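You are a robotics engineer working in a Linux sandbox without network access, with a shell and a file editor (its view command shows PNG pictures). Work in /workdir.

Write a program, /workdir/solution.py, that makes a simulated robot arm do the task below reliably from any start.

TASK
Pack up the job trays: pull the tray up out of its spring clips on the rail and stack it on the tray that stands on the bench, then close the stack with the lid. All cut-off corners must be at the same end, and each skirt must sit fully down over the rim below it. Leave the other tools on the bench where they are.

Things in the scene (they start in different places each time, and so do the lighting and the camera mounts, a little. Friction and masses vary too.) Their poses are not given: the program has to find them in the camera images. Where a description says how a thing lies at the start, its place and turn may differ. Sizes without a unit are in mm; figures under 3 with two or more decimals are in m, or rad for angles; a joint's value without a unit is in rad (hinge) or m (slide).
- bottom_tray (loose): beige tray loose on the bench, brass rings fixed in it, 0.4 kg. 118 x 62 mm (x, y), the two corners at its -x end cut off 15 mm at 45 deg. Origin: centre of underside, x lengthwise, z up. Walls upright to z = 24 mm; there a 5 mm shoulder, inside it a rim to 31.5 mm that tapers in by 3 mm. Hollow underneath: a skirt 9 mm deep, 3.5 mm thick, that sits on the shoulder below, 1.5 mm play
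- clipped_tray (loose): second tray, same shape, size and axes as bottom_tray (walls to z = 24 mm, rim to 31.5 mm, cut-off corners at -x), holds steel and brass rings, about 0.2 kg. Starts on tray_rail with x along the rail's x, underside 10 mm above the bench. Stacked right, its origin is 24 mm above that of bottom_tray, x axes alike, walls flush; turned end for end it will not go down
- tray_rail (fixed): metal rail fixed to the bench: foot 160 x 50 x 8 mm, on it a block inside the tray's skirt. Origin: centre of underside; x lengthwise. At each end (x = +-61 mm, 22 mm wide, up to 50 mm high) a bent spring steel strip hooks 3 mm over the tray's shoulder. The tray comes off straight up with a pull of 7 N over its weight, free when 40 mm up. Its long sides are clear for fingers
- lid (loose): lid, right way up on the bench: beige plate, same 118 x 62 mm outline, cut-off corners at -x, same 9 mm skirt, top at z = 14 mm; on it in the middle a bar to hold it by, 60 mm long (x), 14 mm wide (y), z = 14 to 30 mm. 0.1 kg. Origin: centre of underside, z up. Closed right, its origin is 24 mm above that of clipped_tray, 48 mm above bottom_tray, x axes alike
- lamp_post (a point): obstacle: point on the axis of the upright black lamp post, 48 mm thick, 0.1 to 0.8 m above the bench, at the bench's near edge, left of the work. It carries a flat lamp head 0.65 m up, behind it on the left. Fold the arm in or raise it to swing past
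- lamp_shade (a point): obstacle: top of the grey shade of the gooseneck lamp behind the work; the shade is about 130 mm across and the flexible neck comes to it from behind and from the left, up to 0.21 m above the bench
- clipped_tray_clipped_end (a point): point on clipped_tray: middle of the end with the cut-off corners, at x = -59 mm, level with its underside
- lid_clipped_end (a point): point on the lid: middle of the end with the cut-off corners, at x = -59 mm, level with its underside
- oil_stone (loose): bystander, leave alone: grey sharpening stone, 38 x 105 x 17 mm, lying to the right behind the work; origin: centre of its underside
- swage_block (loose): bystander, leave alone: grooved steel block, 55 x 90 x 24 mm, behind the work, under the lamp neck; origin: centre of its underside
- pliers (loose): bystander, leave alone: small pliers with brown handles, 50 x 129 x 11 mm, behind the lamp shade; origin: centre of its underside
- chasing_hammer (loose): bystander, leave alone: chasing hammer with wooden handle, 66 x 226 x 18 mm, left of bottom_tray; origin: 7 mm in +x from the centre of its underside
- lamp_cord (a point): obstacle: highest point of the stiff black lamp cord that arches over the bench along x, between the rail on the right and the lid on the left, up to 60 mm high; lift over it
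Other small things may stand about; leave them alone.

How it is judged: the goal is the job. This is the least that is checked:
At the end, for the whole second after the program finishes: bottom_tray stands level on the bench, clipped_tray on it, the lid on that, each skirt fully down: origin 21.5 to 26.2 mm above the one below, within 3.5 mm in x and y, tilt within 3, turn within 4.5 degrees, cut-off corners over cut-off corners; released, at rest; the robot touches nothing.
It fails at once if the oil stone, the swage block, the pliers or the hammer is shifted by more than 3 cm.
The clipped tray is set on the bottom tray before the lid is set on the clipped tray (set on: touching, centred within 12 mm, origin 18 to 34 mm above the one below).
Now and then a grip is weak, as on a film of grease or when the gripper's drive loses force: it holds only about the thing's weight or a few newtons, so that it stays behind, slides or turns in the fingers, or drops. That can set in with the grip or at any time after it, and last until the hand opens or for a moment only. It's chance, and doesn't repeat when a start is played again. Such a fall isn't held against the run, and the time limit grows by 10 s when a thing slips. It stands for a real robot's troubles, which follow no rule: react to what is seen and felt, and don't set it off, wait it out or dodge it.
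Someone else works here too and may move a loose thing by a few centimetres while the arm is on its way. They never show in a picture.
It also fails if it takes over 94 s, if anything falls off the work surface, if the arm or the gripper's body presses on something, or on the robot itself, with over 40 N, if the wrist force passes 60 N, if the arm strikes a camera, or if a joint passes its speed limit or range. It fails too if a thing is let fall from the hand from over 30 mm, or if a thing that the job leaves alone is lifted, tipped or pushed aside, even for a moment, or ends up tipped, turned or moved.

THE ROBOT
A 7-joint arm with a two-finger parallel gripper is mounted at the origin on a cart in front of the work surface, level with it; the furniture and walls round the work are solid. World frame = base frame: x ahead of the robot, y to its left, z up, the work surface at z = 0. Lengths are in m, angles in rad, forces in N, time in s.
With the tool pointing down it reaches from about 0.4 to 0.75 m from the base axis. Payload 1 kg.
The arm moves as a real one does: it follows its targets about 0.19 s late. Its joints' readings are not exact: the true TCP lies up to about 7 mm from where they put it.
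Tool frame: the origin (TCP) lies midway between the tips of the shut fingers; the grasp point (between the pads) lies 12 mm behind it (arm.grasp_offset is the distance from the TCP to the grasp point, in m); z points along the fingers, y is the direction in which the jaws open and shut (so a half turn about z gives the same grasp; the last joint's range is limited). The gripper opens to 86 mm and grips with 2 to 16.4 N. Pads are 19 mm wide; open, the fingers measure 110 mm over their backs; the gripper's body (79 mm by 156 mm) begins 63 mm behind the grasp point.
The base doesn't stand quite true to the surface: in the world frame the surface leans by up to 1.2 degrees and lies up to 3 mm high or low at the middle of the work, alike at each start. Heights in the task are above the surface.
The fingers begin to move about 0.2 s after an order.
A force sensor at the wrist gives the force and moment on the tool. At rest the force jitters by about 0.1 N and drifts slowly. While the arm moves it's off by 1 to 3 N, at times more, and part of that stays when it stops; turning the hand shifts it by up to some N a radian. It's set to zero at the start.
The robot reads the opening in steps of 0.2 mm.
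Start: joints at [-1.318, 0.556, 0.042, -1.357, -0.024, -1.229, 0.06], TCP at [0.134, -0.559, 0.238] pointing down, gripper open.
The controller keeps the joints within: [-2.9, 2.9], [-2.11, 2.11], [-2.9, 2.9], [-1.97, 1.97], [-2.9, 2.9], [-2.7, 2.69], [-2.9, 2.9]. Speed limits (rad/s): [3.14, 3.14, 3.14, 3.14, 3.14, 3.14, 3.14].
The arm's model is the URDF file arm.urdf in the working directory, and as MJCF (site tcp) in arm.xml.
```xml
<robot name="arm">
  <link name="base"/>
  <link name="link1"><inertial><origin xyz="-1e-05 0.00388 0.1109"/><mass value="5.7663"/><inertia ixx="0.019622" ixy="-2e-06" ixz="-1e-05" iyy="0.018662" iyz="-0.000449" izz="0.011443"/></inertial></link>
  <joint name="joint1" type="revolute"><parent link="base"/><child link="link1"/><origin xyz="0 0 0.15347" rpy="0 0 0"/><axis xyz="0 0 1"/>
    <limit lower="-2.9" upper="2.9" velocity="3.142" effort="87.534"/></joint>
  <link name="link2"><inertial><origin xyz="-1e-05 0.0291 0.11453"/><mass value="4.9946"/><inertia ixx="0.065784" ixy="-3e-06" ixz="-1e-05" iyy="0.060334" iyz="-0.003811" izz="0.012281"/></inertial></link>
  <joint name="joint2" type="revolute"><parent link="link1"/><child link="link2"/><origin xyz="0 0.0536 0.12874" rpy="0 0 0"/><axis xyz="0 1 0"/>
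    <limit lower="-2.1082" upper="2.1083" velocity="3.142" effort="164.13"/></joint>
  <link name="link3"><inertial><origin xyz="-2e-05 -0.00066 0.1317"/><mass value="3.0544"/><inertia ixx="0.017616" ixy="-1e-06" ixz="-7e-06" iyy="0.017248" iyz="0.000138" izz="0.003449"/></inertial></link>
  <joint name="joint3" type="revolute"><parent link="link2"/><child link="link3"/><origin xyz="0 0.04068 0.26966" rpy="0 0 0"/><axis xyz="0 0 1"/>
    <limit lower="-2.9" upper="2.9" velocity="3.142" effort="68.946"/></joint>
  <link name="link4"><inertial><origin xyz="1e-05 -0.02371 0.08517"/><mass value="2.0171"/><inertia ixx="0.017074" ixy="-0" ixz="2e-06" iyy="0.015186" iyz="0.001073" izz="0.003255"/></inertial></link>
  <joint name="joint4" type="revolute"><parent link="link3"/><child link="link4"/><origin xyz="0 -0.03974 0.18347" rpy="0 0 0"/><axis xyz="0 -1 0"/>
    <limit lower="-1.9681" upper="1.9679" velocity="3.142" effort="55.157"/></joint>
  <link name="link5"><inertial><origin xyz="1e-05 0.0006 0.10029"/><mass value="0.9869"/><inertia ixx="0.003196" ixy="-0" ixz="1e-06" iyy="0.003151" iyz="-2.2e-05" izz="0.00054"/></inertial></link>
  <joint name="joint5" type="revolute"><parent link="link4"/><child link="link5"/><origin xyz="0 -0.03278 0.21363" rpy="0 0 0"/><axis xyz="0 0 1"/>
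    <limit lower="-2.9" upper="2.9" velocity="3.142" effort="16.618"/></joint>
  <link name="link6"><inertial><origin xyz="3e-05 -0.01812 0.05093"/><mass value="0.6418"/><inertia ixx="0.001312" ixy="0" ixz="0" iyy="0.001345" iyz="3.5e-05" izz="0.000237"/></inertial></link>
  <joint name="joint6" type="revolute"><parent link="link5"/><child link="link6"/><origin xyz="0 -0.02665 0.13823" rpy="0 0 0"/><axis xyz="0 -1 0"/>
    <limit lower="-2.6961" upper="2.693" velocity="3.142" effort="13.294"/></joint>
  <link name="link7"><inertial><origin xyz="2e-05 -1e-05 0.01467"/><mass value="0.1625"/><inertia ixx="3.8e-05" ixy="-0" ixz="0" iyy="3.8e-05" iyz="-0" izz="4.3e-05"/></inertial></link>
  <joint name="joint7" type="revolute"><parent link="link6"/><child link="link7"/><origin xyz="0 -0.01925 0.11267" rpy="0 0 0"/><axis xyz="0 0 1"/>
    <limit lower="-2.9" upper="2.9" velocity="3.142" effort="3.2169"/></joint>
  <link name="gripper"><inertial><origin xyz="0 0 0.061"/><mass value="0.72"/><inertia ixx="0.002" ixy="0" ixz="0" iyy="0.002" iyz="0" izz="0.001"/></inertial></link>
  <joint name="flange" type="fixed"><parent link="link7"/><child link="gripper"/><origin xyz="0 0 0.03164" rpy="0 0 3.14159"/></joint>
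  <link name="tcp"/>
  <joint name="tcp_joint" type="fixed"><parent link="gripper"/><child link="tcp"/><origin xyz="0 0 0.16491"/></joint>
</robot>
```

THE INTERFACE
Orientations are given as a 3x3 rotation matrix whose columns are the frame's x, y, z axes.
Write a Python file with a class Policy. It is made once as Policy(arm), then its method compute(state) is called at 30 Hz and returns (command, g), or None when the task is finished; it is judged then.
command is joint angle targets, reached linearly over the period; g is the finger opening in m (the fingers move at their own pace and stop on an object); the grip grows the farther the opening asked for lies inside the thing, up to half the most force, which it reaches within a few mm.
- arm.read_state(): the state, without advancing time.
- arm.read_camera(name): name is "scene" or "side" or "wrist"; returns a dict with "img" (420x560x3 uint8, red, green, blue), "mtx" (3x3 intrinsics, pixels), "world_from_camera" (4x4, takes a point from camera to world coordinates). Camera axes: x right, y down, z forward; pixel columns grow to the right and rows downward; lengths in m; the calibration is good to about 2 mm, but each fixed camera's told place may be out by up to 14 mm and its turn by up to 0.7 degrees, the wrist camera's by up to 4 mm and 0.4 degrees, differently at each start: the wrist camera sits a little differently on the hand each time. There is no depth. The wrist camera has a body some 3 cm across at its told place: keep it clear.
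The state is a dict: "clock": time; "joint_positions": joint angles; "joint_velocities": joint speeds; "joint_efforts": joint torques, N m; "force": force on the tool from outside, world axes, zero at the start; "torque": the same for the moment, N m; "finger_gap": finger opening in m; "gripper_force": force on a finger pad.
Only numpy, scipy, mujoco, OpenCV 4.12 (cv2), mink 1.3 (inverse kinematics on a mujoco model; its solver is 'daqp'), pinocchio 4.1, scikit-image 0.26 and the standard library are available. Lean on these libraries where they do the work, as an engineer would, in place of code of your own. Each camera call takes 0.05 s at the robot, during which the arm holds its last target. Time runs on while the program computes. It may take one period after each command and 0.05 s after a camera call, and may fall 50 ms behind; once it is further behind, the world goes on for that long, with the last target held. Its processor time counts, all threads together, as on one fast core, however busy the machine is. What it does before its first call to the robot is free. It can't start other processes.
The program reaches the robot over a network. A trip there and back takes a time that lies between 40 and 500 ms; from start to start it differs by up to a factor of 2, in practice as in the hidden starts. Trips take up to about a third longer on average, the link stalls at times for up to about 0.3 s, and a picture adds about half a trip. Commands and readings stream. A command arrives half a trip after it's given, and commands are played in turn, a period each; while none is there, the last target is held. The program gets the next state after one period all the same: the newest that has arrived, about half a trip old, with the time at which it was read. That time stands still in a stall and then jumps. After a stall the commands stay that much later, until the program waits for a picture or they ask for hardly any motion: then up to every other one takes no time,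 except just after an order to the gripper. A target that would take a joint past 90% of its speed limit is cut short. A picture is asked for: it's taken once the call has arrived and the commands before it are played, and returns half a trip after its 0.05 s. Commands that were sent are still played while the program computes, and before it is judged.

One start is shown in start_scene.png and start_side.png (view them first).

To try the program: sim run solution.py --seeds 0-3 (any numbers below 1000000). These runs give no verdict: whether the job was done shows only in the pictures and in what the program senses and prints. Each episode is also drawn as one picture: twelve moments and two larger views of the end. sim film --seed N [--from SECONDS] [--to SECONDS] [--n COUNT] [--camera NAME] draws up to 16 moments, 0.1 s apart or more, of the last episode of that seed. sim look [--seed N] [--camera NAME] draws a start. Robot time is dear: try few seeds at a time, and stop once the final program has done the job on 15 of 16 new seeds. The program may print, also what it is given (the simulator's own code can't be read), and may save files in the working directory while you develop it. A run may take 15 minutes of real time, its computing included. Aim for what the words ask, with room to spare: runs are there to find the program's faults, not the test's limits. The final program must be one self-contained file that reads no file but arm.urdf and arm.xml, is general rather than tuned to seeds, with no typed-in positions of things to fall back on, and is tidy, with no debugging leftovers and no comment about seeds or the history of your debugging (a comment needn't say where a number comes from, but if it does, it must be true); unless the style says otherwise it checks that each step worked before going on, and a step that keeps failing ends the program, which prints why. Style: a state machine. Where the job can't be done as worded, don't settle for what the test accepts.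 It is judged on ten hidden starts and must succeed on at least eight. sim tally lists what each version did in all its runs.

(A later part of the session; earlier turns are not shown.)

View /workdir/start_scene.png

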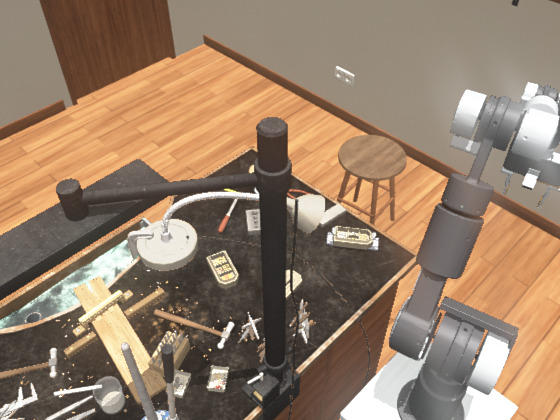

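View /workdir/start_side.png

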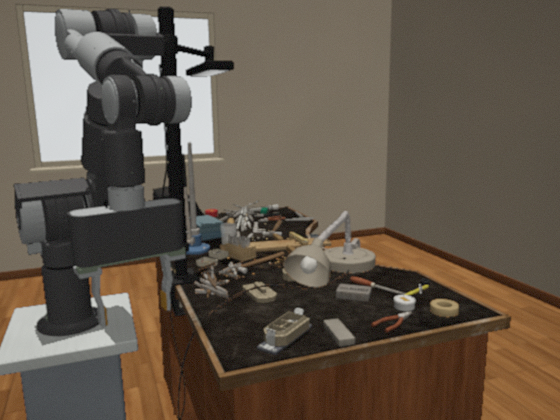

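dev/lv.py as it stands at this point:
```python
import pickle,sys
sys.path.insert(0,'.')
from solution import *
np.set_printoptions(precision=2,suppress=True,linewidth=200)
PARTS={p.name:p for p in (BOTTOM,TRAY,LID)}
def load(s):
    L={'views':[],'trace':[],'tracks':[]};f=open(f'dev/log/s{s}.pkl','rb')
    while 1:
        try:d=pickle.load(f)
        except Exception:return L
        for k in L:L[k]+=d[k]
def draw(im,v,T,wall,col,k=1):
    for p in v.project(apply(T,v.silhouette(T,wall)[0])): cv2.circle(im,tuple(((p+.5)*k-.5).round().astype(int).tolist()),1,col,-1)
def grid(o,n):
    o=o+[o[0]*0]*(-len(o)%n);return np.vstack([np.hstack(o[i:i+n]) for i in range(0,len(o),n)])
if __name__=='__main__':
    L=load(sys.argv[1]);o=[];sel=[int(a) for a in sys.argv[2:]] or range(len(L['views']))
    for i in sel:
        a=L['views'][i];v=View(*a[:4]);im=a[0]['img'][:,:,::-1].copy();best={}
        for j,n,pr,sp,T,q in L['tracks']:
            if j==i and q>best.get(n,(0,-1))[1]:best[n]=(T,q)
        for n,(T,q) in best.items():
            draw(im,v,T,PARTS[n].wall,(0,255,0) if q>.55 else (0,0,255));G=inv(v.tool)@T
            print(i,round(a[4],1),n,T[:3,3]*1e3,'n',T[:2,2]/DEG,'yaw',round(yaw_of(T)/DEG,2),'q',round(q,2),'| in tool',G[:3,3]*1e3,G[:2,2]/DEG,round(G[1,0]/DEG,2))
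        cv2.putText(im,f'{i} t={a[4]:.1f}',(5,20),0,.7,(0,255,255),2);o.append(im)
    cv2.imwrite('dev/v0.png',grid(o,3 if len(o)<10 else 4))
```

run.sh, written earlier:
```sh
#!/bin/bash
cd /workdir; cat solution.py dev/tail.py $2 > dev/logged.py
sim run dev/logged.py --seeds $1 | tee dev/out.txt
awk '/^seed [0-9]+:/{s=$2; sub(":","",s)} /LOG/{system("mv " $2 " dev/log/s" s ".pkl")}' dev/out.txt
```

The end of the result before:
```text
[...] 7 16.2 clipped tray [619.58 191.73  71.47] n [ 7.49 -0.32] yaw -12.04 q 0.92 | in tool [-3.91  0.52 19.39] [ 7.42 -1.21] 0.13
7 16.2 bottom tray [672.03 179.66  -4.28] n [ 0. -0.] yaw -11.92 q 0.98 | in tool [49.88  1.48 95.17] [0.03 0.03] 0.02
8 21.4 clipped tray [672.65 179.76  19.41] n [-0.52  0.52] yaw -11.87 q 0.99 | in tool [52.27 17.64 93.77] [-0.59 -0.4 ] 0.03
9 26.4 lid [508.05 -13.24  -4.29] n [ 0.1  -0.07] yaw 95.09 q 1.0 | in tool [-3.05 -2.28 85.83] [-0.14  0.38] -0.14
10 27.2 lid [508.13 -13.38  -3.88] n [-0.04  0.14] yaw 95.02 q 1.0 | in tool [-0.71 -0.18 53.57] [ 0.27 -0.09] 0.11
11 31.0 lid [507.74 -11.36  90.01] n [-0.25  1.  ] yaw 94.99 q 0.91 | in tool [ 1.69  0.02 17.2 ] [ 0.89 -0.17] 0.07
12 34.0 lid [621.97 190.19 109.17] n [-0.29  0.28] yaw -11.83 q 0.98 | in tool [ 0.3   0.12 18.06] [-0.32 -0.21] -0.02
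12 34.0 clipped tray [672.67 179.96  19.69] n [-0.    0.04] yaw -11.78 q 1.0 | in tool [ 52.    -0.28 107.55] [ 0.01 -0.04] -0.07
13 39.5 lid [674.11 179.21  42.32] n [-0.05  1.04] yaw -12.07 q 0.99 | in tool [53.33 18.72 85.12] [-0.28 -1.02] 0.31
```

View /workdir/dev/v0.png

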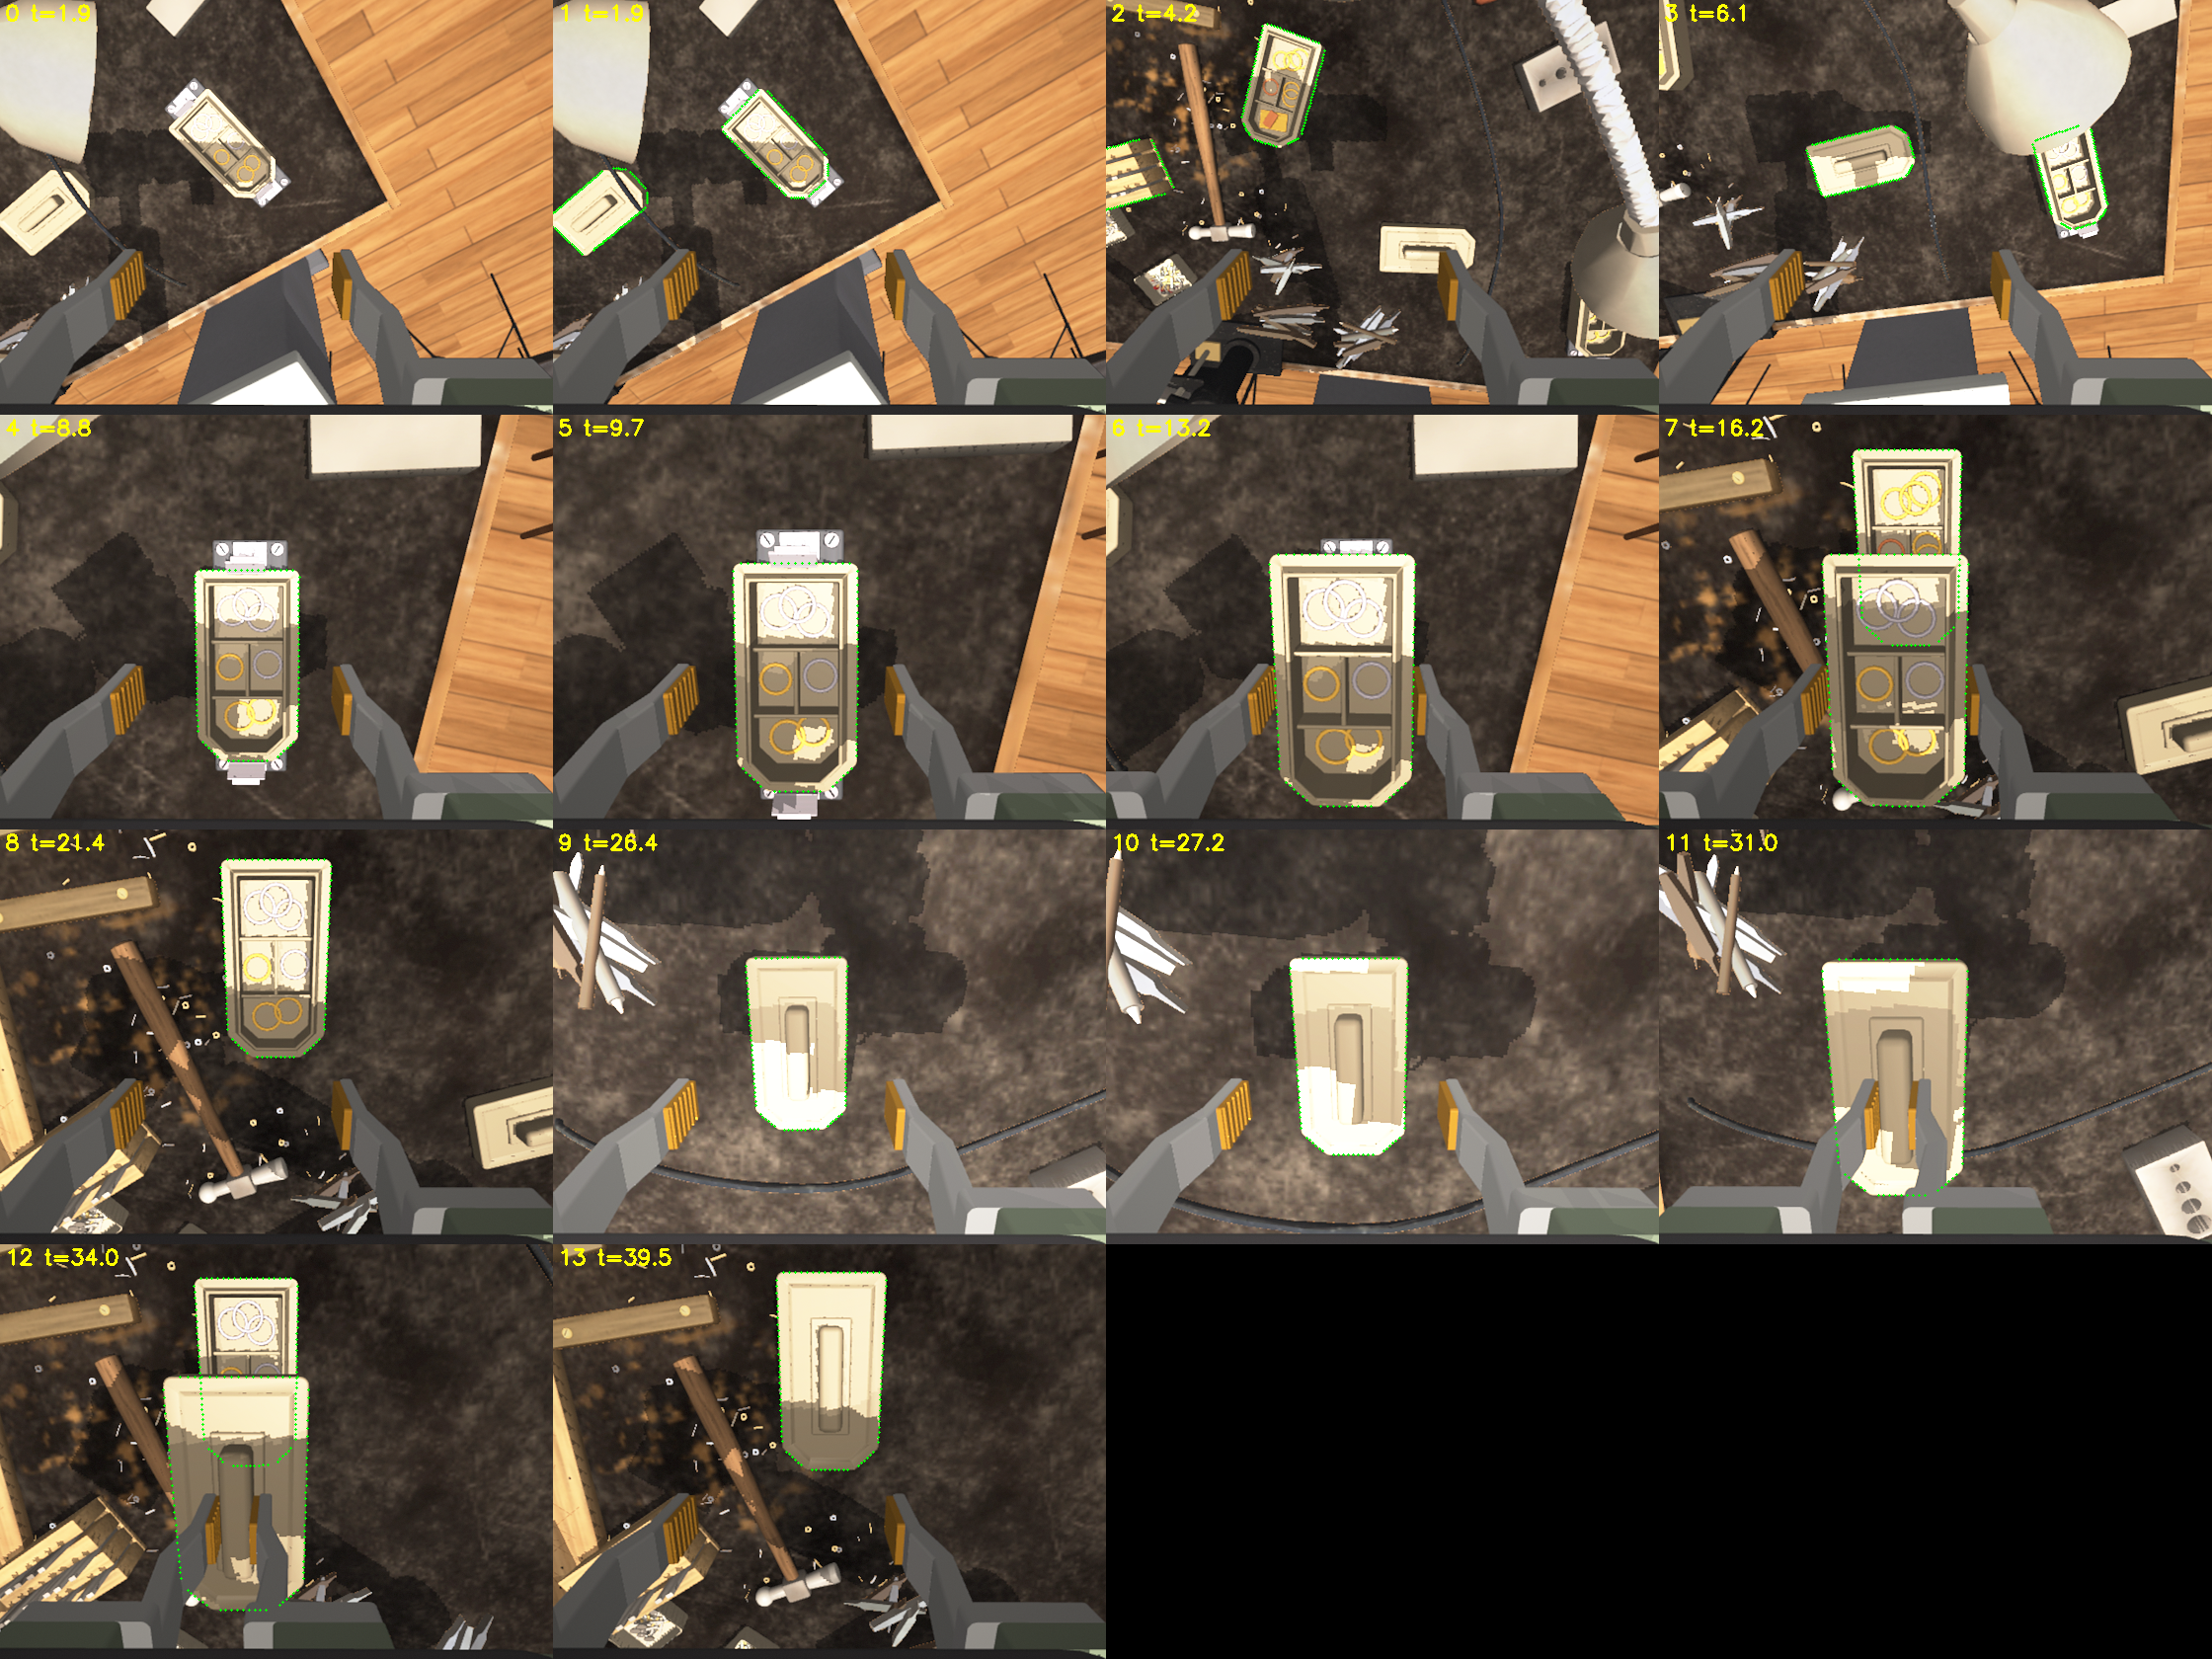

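```bash
cd /workdir; python3 dev/lv.py 4 | tail -12; cat > dev/tr.py <<'E'
import sys;sys.path.insert(0,'dev')
from lv import *
T=np.array(load(sys.argv[1])['trace']);a,b=map(float,sys.argv[2:4])
for r in T[(T[:,0]>a)&(T[:,0]<b)][::int(sys.argv[4]) if len(sys.argv)>4 else 2]: print(f'{r[0]:.2f}',r[1:4]*1e3,r[4:7]*1e3,r[7:10],round(r[10]*1e3,1),round(r[11],1))
E
python3 dev/tr.py 5 10.2 13.2; echo;  python3 dev/tr.py 5 17.4 20.3 3; echo;  python3 dev/tr.py 5 35 38.2 3
```

View /workdir/pics/film_11_5.png

```text
4 9.0 clipped tray [ 495.7  -306.52   10.27] n [-0.5  -0.04] yaw 12.24 q 0.93 | in tool [-20.24   1.03  73.39] [11.51  0.02] 0.15
5 9.9 clipped tray [ 495.65 -306.89   10.45] n [-0.34  0.05] yaw 12.25 q 0.94 | in tool [-11.37   0.12  39.13] [12.09 -0.03] -0.01
6 13.5 clipped tray [ 495.24 -308.11   77.36] n [-1.09  2.4 ] yaw 12.34 q 1.0 | in tool [-5.71  0.94 15.48] [11.59 -2.43] -0.13
7 16.7 clipped tray [602.23 129.72  76.08] n [11.67  0.24] yaw -16.87 q 0.92 | in tool [-5.58  1.31 15.24] [11.12 -3.59] 0.01
7 16.7 bottom tray [657.77 112.68  -3.61] n [0.03 0.05] yaw -16.82 q 1.0 | in tool [52.49  1.48 94.96] [ 0.03 -0.03] -0.03
8 22.2 clipped tray [658.72 113.83  20.11] n [-0.15  0.75] yaw -16.74 q 1.0 | in tool [52.38 16.14 93.95] [-0.34 -0.66] -0.09
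9 27.0 lid [492.55   7.68  -5.38] n [ 0.11 -0.21] yaw 89.99 q 1.0 | in tool [-8.12 -0.4  82.59] [0.   0.32] -0.03
10 27.9 lid [492.77   7.87  -4.67] n [0.06 0.07] yaw 89.92 q 1.0 | in tool [-0.42  0.01 53.2 ] [ 0.31 -0.01] 0.05
11 31.8 lid [492.53   9.31  90.36] n [0.05 0.96] yaw 90.02 q 1.0 | in tool [ 0.83 -0.02 16.86] [ 0.98 -0.14] -0.03
12 34.6 lid [608.13 128.45 110.19] n [-0.16  0.22] yaw -16.68 q 1.0 | in tool [-0.78  0.04 17.73] [-0.2  -0.15] -0.09
12 34.6 clipped tray [658.87 114.22  20.55] n [-0.01  0.01] yaw -16.78 q 1.0 | in tool [ 51.89  -0.98 107.38] [0. 0.] 0.01
13 40.6 lid [659.7  112.26  42.83] n [0.34 0.47] yaw -17.22 q 1.0 | in tool [53.2  20.02 85.53] [ 0.17 -0.56] 0.48
10.22 [ 463.19 -243.21   46.93] [ 462.55 -243.49   32.99] [-1.08 -2.38 -0.1 ] 82.1 0.0
10.28 [ 462.91 -243.58   44.24] [ 462.49 -243.53   28.04] [-1.73 -3.22 -0.89] 82.0 0.0
10.35 [ 462.53 -244.06   40.64] [ 462.67 -243.66   23.5 ] [-2.05 -2.04  0.01] 82.0 0.0
10.42 [ 462.16 -244.33   36.36] [ 462.69 -243.73   19.6 ] [-1.5  -1.84 -0.38] 82.0 0.0
10.48 [ 461.9  -244.43   31.72] [ 462.62 -243.75   16.66] [-1.58 -2.21 -0.56] 82.0 0.0
10.55 [ 462.12 -244.13   27.08] [ 462.54 -243.74   14.82] [-1.73 -2.37 -0.47] 82.0 0.0
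10.62 [ 462.31 -243.78   22.9 ] [ 462.5  -243.74   14.02] [-1.4  -2.01 -0.85] 82.0 0.0
10.68 [ 462.25 -243.9    19.43] [ 462.5  -243.74   13.88] [-2.08 -2.07 -0.86] 82.0 0.0
10.75 [ 462.29 -243.82   16.87] [ 462.5  -243.74   13.88] [-1.39 -2.39 -0.47] 82.0 0.0
10.82 [ 462.5  -243.56   15.31] [ 462.5  -243.74   13.88] [-1.56 -2.02 -0.41] 82.0 0.0
10.88 [ 462.57 -243.74   14.57] [ 462.5  -243.74   13.88] [-1.95 -2.75  0.03] 82.0 0.0
10.95 [ 462.67 -243.86   14.28] [ 462.5  -243.74   13.88] [-1.56 -2.43 -0.  ] 82.0 0.0
11.02 [ 462.81 -243.7    14.15] [ 462.5  -243.74   13.88] [-1.88 -2.44 -0.26] 82.0 0.0
11.08 [ 462.82 -243.8    14.1 ] [ 462.5  -243.74   13.88] [-1.37 -2.28  0.03] 82.0 0.0
11.15 [ 462.79 -243.89   14.04] [ 462.5  -243.74   13.88] [-1.59 -2.5  -0.55] 82.0 0.0
11.22 [ 462.84 -243.73   13.98] [ 462.5  -243.74   13.88] [-1.43 -2.48 -0.42] 76.9 0.0
11.28 [ 462.81 -243.75   13.95] [ 462.5  -243.74   13.88] [-1.7  -2.37 -0.56] 66.6 0.0
11.35 [ 462.8  -243.92   13.94] [ 462.5  -243.74   13.88] [-1.27 -2.38 -0.15] 61.9 8.2
11.42 [ 462.82 -243.92   13.94] [ 462.5  -243.74   13.88] [-1.33 -2.38 -0.2 ] 61.9 8.2
11.48 [ 462.82 -243.91   13.94] [ 462.5  -243.74   13.88] [-1.58 -2.59 -0.18] 61.9 8.2
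11.55 [ 462.82 -243.91   13.94] [ 462.5  -243.74   13.97] [-1.65 -2.89 -0.13] 61.9 8.2
11.62 [ 462.86 -243.86   13.94] [ 462.5  -243.74   14.52] [-1.52 -2.79  0.31] 61.9 8.2
11.68 [ 462.97 -243.69   13.94] [ 462.49 -243.75   15.87] [-1.67 -3.11  0.21] 61.9 8.2
11.75 [ 463.04 -243.59   13.94] [ 462.48 -243.76   18.23] [-1.75 -2.95 -0.4 ] 61.9 8.2
11.82 [ 463.   -243.57   13.94] [ 462.47 -243.77   21.67] [-1.26 -2.91 -0.77] 61.9 8.2
11.88 [ 462.75 -243.4    13.93] [ 462.48 -243.75   26.19] [-1.22 -2.96 -0.13] 61.9 8.2
11.95 [ 461.84 -242.75   13.99] [ 462.52 -243.72   31.67] [-0.51 -2.83 -2.97] 61.9 8.2
12.02 [ 461.74 -242.34   15.26] [ 462.48 -243.76   37.98] [ 1.05 -4.31 -4.69] 61.9 8.2
12.08 [ 460.16 -242.61   18.88] [ 462.53 -243.7    44.87] [ 0.96 -4.29 -9.85] 61.9 8.2
12.15 [ 459.53 -242.65   23.89] [ 462.51 -243.72   52.11] [ 0.74 -5.36 -8.18] 61.9 8.2
12.22 [ 459.01 -242.55   30.2 ] [ 462.49 -243.76   59.42] [ 1.58 -5.4  -8.06] 61.9 8.2
12.28 [ 458.63 -242.06   37.24] [ 462.5  -243.74   66.52] [-0.52 -4.08 -6.  ] 61.9 8.2
12.35 [ 458.28 -241.25   44.7 ] [ 462.51 -243.73   73.14] [-2.92 -2.98 -5.42] 61.8 8.1
12.42 [ 459.48 -240.93   52.3 ] [ 462.51 -243.74   79.06] [-0.91 -2.3  -3.33] 61.8 8.2
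12.48 [ 460.9  -241.44   60.15] [ 462.48 -243.74   84.09] [-1.61 -1.27 -2.38] 61.8 8.2
12.55 [ 462.8  -243.33   68.12] [ 462.49 -243.73   88.08] [-1.29 -3.53 -3.02] 61.8 8.2
12.62 [ 462.51 -244.03   74.56] [ 462.49 -243.73   90.97] [-1.22 -3.13 -1.99] 61.8 8.2
12.68 [ 462.   -243.49   79.65] [ 462.5  -243.74   92.8 ] [-1.99 -3.   -2.85] 61.8 8.2
12.75 [ 461.94 -243.63   84.25] [ 462.5  -243.74   93.72] [-1.31 -1.93 -2.57] 61.8 8.2
12.82 [ 461.71 -244.45   88.  ] [ 462.5  -243.74   93.99] [-1.68 -2.28 -2.03] 61.8 8.2
12.88 [ 461.63 -244.41   90.63] [ 462.5  -243.74   94.  ] [-1.72 -2.52 -2.49] 61.8 8.2
12.95 [ 461.88 -243.78   92.2 ] [ 462.5  -243.74   94.  ] [-1.56 -2.63 -2.63] 61.8 8.2
13.02 [ 462.34 -243.12   93.  ] [ 462.5  -243.74   94.  ] [-1.53 -2.63 -2.5 ] 61.8 8.2
13.08 [ 462.4  -243.03   93.36] [ 462.5  -243.74   94.  ] [-1.22 -2.32 -2.48] 61.8 8.2
13.15 [ 462.25 -243.33   93.53] [ 462.5  -243.74   94.  ] [-1.91 -2.51 -2.92] 61.8 8.2

17.42 [673.79 180.8   54.84] [673.39 179.48  53.46] [-1.81 -1.38 -2.28] 61.8 8.2
17.52 [674.07 180.05  54.58] [673.39 179.48  53.44] [-1.2  -1.8  -2.38] 61.8 8.2
17.62 [673.79 179.67  54.09] [673.4  179.47  52.55] [-1.85 -1.67 -2.68] 61.8 8.2
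17.72 [673.61 179.96  53.84] [673.42 179.46  49.88] [-1.37 -1.59 -2.74] 61.8 8.2
17.82 [673.73 179.8   53.23] [673.42 179.45  46.22] [-1.67 -1.7  -2.57] 61.8 8.2
17.92 [673.67 180.12  51.28] [673.4  179.47  43.08] [-0.86 -1.86 -2.43] 61.8 8.2
18.02 [673.38 179.74  47.92] [673.39 179.48  41.6 ] [-0.91 -1.55 -1.97] 61.8 8.2
18.12 [673.24 179.22  44.56] [673.39 179.48  41.46] [-1.24 -2.03 -2.36] 61.8 8.2
18.22 [673.05 179.75  42.47] [673.39 179.48  41.39] [-2.23 -2.12 -2.25] 61.8 8.2
18.32 [673.23 179.76  41.8 ] [673.39 179.48  41.14] [-1.75 -1.64 -2.11] 61.8 8.2
18.42 [673.46 179.67  41.68] [673.39 179.47  40.63] [-1.44 -1.67 -1.83] 61.8 8.2
18.52 [673.39 179.96  41.44] [673.4  179.47  39.88] [-1.39 -1.73 -2.19] 61.8 8.2
18.62 [673.42 179.79  41.  ] [673.4  179.47  38.92] [-1.52 -1.52 -1.89] 61.8 8.2
18.72 [673.41 179.92  40.36] [673.4  179.47  37.84] [-1.64 -1.54 -2.01] 61.8 8.2
18.82 [673.34 180.11  39.46] [673.4  179.47  36.72] [-1.41 -1.34 -2.37] 61.8 8.2
18.92 [673.74 179.78  39.12] [673.4  179.47  35.66] [-2.14 -1.5   0.89] 61.8 8.2
19.02 [673.87 179.79  39.03] [673.4  179.47  38.57] [-3.94 -1.52  5.31] 61.8 8.3
19.12 [674.3  179.84  39.  ] [673.4  179.47  38.57] [-3.89 -1.83  5.79] 61.8 8.3
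19.22 [674.29 179.85  39.  ] [673.4  179.47  38.57] [-3.61 -1.76  5.83] 61.8 8.3
19.32 [674.3  179.85  39.  ] [673.4  179.47  38.57] [-3.8  -1.98  5.91] 61.8 8.3
19.42 [674.29 179.86  39.  ] [673.4  179.47  38.57] [-3.77 -1.82  6.17] 61.8 8.3
19.52 [674.29 179.85  39.  ] [673.4  179.47  38.57] [-3.64 -1.59  5.9 ] 61.8 8.3
19.62 [674.23 180.12  37.94] [673.4  179.47  38.57] [-1.28 -0.48 -0.1 ] 66.8 0.0
19.72 [674.5  179.36  38.27] [673.4  179.47  38.57] [-0.86 -1.23  0.1 ] 79.3 0.0
19.82 [673.62 179.61  37.53] [673.4  179.47  38.57] [-1.09 -1.55 -0.52] 81.6 0.0
19.92 [674.09 179.63  38.19] [673.4  179.47  38.57] [-0.95 -2.   -0.08] 82.0 0.0
20.02 [673.14 179.58  37.42] [673.4  179.47  38.57] [-1.41 -2.35 -0.55] 82.0 0.0
20.12 [673.61 179.71  38.03] [673.4  179.47  41.18] [-1.42 -1.55  0.  ] 82.0 0.0
20.22 [672.95 179.39  37.46] [673.4  179.47  52.85] [-1.33 -1.62 -0.45] 82.0 0.0

35.01 [668.93 179.15  86.17] [672.48 180.06  75.75] [-0.76 -1.83 -2.16] 13.9 8.2
35.11 [670.4  180.55  79.72] [672.48 180.06  75.75] [-0.83 -0.97 -1.67] 13.9 8.2
35.21 [671.94 179.81  77.58] [672.48 180.06  75.75] [-0.71 -2.08 -1.65] 13.9 8.2
35.31 [672.43 180.4   76.98] [672.48 180.06  75.75] [-0.62 -1.73 -1.27] 13.9 8.2
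35.41 [672.61 180.83  76.76] [672.48 180.06  75.61] [-0.8  -0.97 -0.91] 13.9 8.2
35.51 [672.9  180.09  76.53] [672.5  180.05  74.13] [-0.86 -1.73 -0.92] 13.9 8.2
35.61 [672.8  180.88  76.26] [672.51 180.04  70.99] [-1.17 -1.59 -0.96] 13.9 8.2
35.71 [673.27 180.86  75.49] [672.51 180.05  67.33] [-1.4  -1.69 -0.57] 13.9 8.2
35.81 [674.07 180.82  73.55] [672.49 180.05  64.66] [-0.87 -1.93 -0.85] 13.9 8.2
35.91 [674.34 181.77  70.72] [672.48 180.06  63.77] [-0.63 -1.49 -1.25] 13.9 8.2
36.01 [673.24 181.84  67.16] [672.48 180.06  63.74] [-0.76 -1.78 -1.44] 13.9 8.2
36.11 [672.78 182.1   65.26] [672.48 180.06  63.62] [-0.4  -1.36 -1.27] 13.9 8.2
36.21 [672.73 181.18  64.5 ] [672.49 180.06  63.28] [-0.74 -1.56 -1.01] 13.9 8.2
36.31 [672.83 180.4   64.13] [672.49 180.05  62.7 ] [-0.33 -1.19 -0.9 ] 13.9 8.2
36.41 [672.6  180.76  63.74] [672.49 180.05  61.87] [-0.65 -1.52 -0.93] 13.9 8.2
36.51 [672.59 180.39  63.16] [672.5  180.05  60.86] [-0.74 -1.57 -0.92] 13.9 8.2
36.61 [672.61 180.1   62.36] [672.5  180.05  59.75] [-0.82 -2.11 -1.  ] 13.9 8.2
36.71 [672.47 180.4   61.4 ] [672.5  180.05  58.64] [-1.06 -1.93 -1.12] 13.9 8.2
36.81 [672.69 180.43  60.78] [672.49 180.05  57.63] [-1.32 -2.01  0.18] 13.9 8.2
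36.91 [672.78 180.48  60.29] [672.49 180.05  56.8 ] [-2.02 -1.69  2.19] 13.9 8.2
37.01 [672.83 180.57  60.11] [672.5  180.05  59.75] [-3.24 -1.64  6.14] 13.9 8.2
37.11 [672.84 180.58  60.1 ] [672.5  180.05  59.75] [-3.95 -2.14  8.3 ] 13.9 8.2
37.21 [672.84 180.56  60.1 ] [672.5  180.05  59.75] [-4.09 -1.98  8.19] 13.9 8.2
37.31 [672.84 180.55  60.1 ] [672.5  180.05  59.75] [-4.12 -1.96  8.4 ] 13.9 8.2
37.41 [672.84 180.56  60.1 ] [672.5  180.05  59.75] [-3.95 -2.24  8.11] 13.9 8.2
37.51 [672.84 180.57  60.1 ] [672.5  180.05  59.75] [-3.95 -2.04  8.21] 13.9 8.2
37.61 [673.64 180.85  59.58] [672.5  180.05  59.75] [ 0.04 -1.16  0.27] 15.3 0.0
37.71 [672.18 179.48  57.83] [672.5  180.05  59.75] [-1.03 -1.48 -0.56] 29.4 0.0
37.81 [672.75 179.84  58.69] [672.5  180.05  59.75] [-1.24 -1.54  0.3 ] 41.8 0.0
37.91 [672.35 179.87  58.33] [672.5  180.05  59.75] [-1.21 -1.65  0.32] 43.7 0.0
38.01 [672.4  179.31  58.31] [672.5  180.05  59.75] [-1.06 -1.32  0.3 ] 44.0 0.0
38.11 [672.11 179.89  58.48] [672.5  180.05  60.61] [-1.05 -1.28  0.07] 44.0 0.0
```

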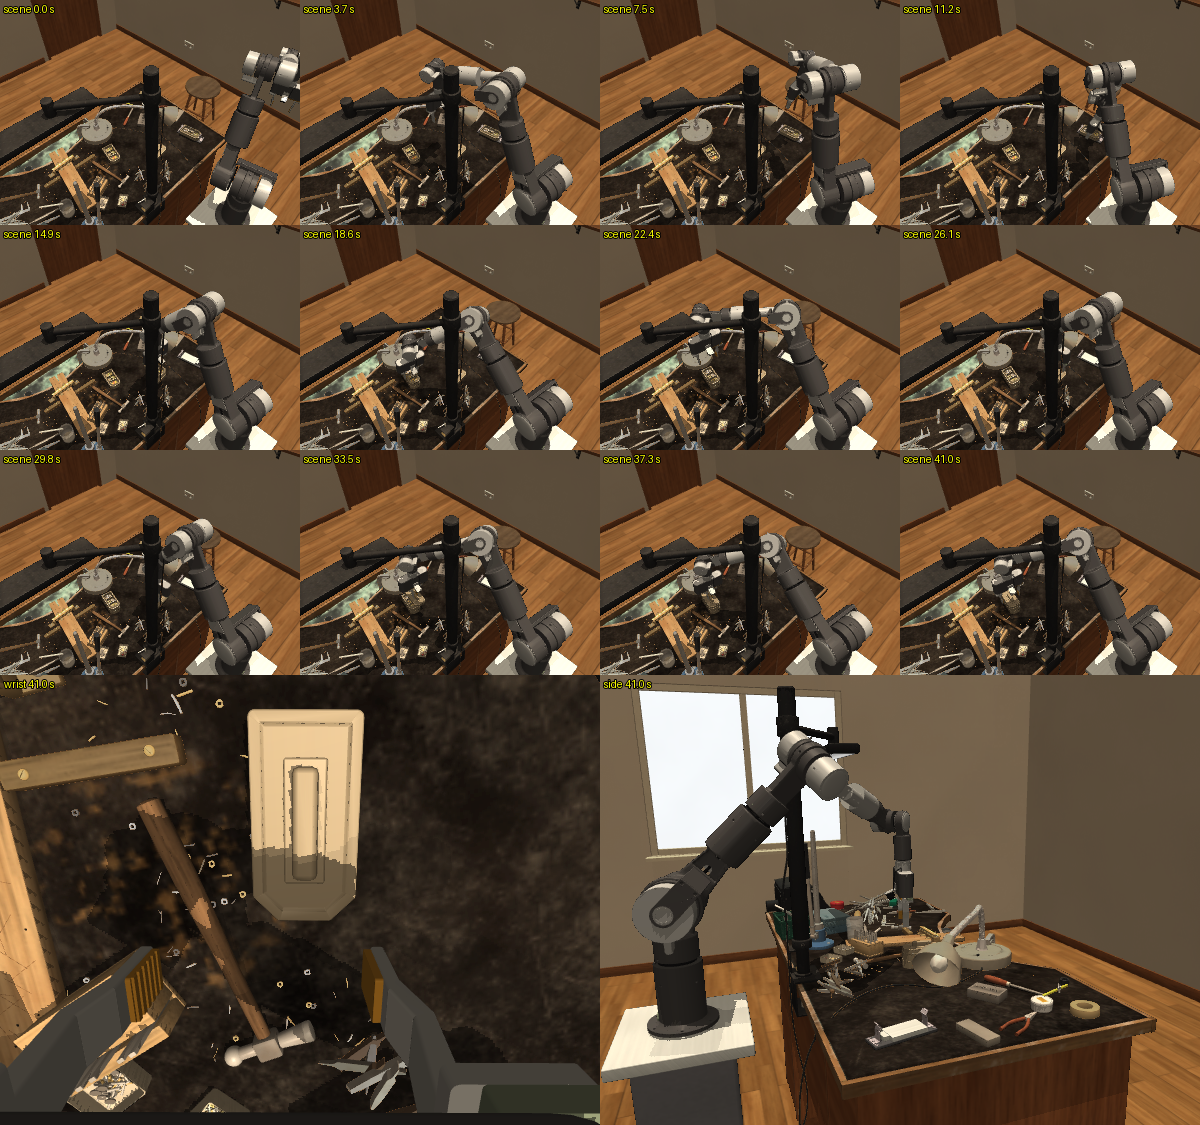

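```bash
cd /workdir; cp dev/log/s5.pkl dev/log/s5a.pkl; cp dev/log/s4.pkl dev/log/s4a.pkl; cat > dev/pull.py <<'E'

def _run(s):
    r=s.robot; np.set_printoptions(precision=2,suppress=True)
    s.poses[BOTTOM]=pose()
    yield from s.survey(); yield from s.approach(); yield from s.grasp()
    T=r.target; s.measure_grip(r.look()); print(r.state['clock'],s.grip[:3,3]*1e3,s.grip[:2,2]/DEG)
    yield from r.move(raised(T,.03),speed=.01,stop=lambda:False)
    yield from r.move(raised(T,.08),speed=.06,stop=lambda:False)
    yield from r.settle();s.measure_grip(r.look()); print(r.state['clock'],s.grip[:3,3]*1e3,s.grip[:2,2]/DEG)
_P.run=_run
E
dev/run.sh 4-5 dev/pull.py; python3 dev/tr.py 5 6.5 11.5 3
```

```text
seed 4: ran (13.68 s, 0.38 s of it while the program computed)
  peaks (forces smoothed over 0.04 s; joint_speed as a share of its limit): {'wrist_N': 8.77, 'joint_speed': 0.51}
  printed:
    LOG dev/log/1799219191.125.pkl
    7.8333 [2.29 0.02 4.18] [12.05  0.41]
    12.1917 [ 5.91 -4.23 19.85] [11.2   1.09]
seed 5: ran (12.82 s, 0.51 s of it while the program computed)
  peaks (forces smoothed over 0.04 s; joint_speed as a share of its limit): {'wrist_N': 9.52, 'joint_speed': 0.51}
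  printed:
    LOG dev/log/1799219191.108.pkl
    6.8583 [3.07 0.03 4.02] [11.8   0.24]
    11.375 [3.07 0.03 4.02] [11.8   0.24]
seed 4 drawn, picture: /workdir/pics/film_13_4.png
seed 5 drawn, picture: /workdir/pics/film_13_5.png
2 run
6.53 [ 462.57 -242.54   13.64] [ 462.42 -243.75   13.8 ] [-1.63 -2.3  -0.57] 80.7 0.0
6.62 [ 462.56 -242.53   13.58] [ 462.42 -243.75   13.8 ] [-1.42 -2.4  -0.46] 66.6 0.0
6.72 [ 462.64 -242.77   13.62] [ 462.42 -243.75   13.8 ] [-1.91 -3.2   0.21] 61.9 8.2
6.83 [ 462.65 -242.75   13.61] [ 462.42 -243.75   13.8 ] [-1.39 -2.86 -0.24] 61.9 8.2
7.04 [ 462.57 -242.82   13.62] [ 462.42 -243.75   13.81] [-0.84 -2.2  -0.52] 61.9 8.2
7.14 [ 462.25 -243.14   13.61] [ 462.42 -243.75   13.88] [-1.19 -2.47 -0.75] 61.9 8.2
7.24 [ 462.15 -243.25   13.62] [ 462.42 -243.75   14.05] [-1.19 -2.3  -0.95] 61.9 8.2
7.34 [ 462.09 -243.3    13.62] [ 462.42 -243.75   14.36] [-1.26 -2.35 -1.02] 61.9 8.2
7.44 [ 462.08 -243.32   13.62] [ 462.41 -243.76   14.84] [-1.15 -2.49 -0.93] 61.9 8.2
7.54 [ 462.06 -243.36   13.61] [ 462.41 -243.76   15.49] [-0.99 -2.18 -1.19] 61.9 8.2
7.64 [ 462.02 -243.39   13.63] [ 462.41 -243.76   16.33] [-0.38 -2.24 -2.24] 61.9 8.2
7.74 [ 461.98 -243.35   13.66] [ 462.4  -243.77   17.36] [-0.31 -2.31 -3.38] 61.9 8.2
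7.84 [ 461.97 -243.38   13.79] [ 462.4  -243.78   18.57] [ 0.3  -2.74 -3.81] 61.9 8.2
7.94 [ 461.84 -243.45   13.96] [ 462.39 -243.78   19.94] [ 0.95 -2.68 -3.99] 61.9 8.2
8.04 [ 461.56 -243.58   15.57] [ 462.4  -243.78   21.46] [ 1.15 -2.02 -5.04] 61.9 8.2
8.14 [ 460.38 -243.67   16.99] [ 462.41 -243.76   23.1 ] [ 0.52 -2.22 -8.01] 61.9 8.2
8.24 [ 460.47 -243.75   19.32] [ 462.43 -243.74   24.84] [-0.28 -1.19 -4.91] 61.9 8.2
8.34 [ 460.64 -243.62   21.38] [ 462.45 -243.72   26.65] [-0.63 -1.25 -5.1 ] 61.9 8.2
8.44 [ 461.   -243.54   23.37] [ 462.46 -243.72   28.5 ] [-0.76 -1.36 -5.41] 61.9 8.2
8.54 [ 461.06 -243.48   25.17] [ 462.46 -243.73   30.35] [-1.28 -1.04 -5.61] 61.9 8.2
8.64 [ 460.55 -243.57   26.82] [ 462.45 -243.74   32.18] [-1.9  -1.57 -6.13] 61.9 8.2
8.74 [ 460.07 -243.64   28.48] [ 462.41 -243.75   33.94] [-2.62 -2.25 -6.8 ] 61.9 8.2
8.84 [ 459.68 -243.7    30.17] [ 462.39 -243.76   35.61] [-4.01 -2.43 -7.2 ] 61.9 8.2
8.94 [ 459.38 -243.78   32.  ] [ 462.38 -243.76   37.17] [-5.79 -2.39 -4.92] 61.9 8.2
9.04 [ 459.25 -243.84   33.73] [ 462.39 -243.75   38.59] [-6.28 -2.55 -7.41] 61.9 8.2
9.14 [ 459.33 -243.92   35.41] [ 462.4  -243.75   39.86] [-6.47 -2.44 -7.03] 61.9 8.2
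9.24 [ 459.53 -243.91   36.99] [ 462.41 -243.75   40.95] [-6.59 -2.33 -6.89] 61.9 8.2
9.34 [ 459.58 -243.94   38.4 ] [ 462.41 -243.75   41.85] [-6.14 -1.99 -7.11] 61.9 8.2
9.44 [ 459.62 -244.03   39.65] [ 462.41 -243.75   42.57] [-6.69 -1.91 -7.47] 61.9 8.2
9.54 [ 459.61 -244.08   40.7 ] [ 462.42 -243.75   43.11] [-6.54 -2.36 -7.76] 61.9 8.2
9.64 [ 459.58 -244.14   41.55] [ 462.42 -243.75   43.47] [-6.44 -1.98 -7.48] 61.9 8.2
9.74 [ 459.56 -244.19   42.22] [ 462.42 -243.75   43.68] [-6.13 -1.9  -7.75] 61.9 8.2
9.84 [ 459.53 -244.23   42.71] [ 462.42 -243.75   43.78] [-6.56 -1.57 -7.75] 61.9 8.2
9.94 [ 459.51 -244.24   43.03] [ 462.42 -243.75   43.8 ] [-6.37 -1.68 -8.03] 61.9 8.2
10.03 [ 459.49 -244.28   43.16] [ 462.42 -243.75   44.03] [-6.4  -1.71 -8.1 ] 61.9 8.2
10.14 [ 459.47 -244.29   43.26] [ 462.41 -243.76   46.7 ] [-6.17 -1.6  -8.33] 61.9 8.2
10.24 [ 459.44 -244.28   43.48] [ 462.4  -243.77   53.33] [-6.3  -1.82 -8.26] 61.9 8.2
10.34 [ 459.5  -244.32   45.24] [ 462.43 -243.73   63.23] [-6.52 -1.71 -8.06] 61.9 8.2
10.44 [ 459.74 -244.3    50.01] [ 462.44 -243.74   74.36] [-6.96 -0.99 -8.41] 61.9 8.2
10.54 [ 460.5  -244.16   58.15] [ 462.39 -243.77   84.29] [-5.98 -2.11 -8.71] 61.9 8.2
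10.63 [ 463.49 -243.96   68.17] [ 462.41 -243.75   90.91] [-2.59 -0.54 -9.06] 61.9 8.2
10.74 [ 465.72 -244.07   80.2 ] [ 462.42 -243.75   93.58] [-1.52 -0.56 -8.75] 61.1 8.0
10.84 [ 469.12 -247.55   91.25] [ 462.42 -243.75   93.8 ] [-0.61 -2.71  0.09] 31.5 0.0
10.94 [ 467.26 -245.5    94.78] [ 462.42 -243.75   93.8 ] [-1.98 -2.34 -0.74] 4.7 0.0
11.04 [ 467.33 -244.9    95.68] [ 462.42 -243.75   93.8 ] [-1.01 -2.59  0.28] 0.5 0.0
11.14 [ 466.03 -244.09   95.22] [ 462.42 -243.75   93.8 ] [-1.32 -2.02 -0.93] 0.5 0.0
11.24 [ 465.7  -244.67   95.47] [ 462.42 -243.75   93.8 ] [-1.03 -2.39 -0.78] 0.5 0.0
11.34 [ 464.31 -244.41   94.81] [ 462.42 -243.75   93.8 ] [-1.4  -2.48 -0.8 ] 0.5 0.0
```

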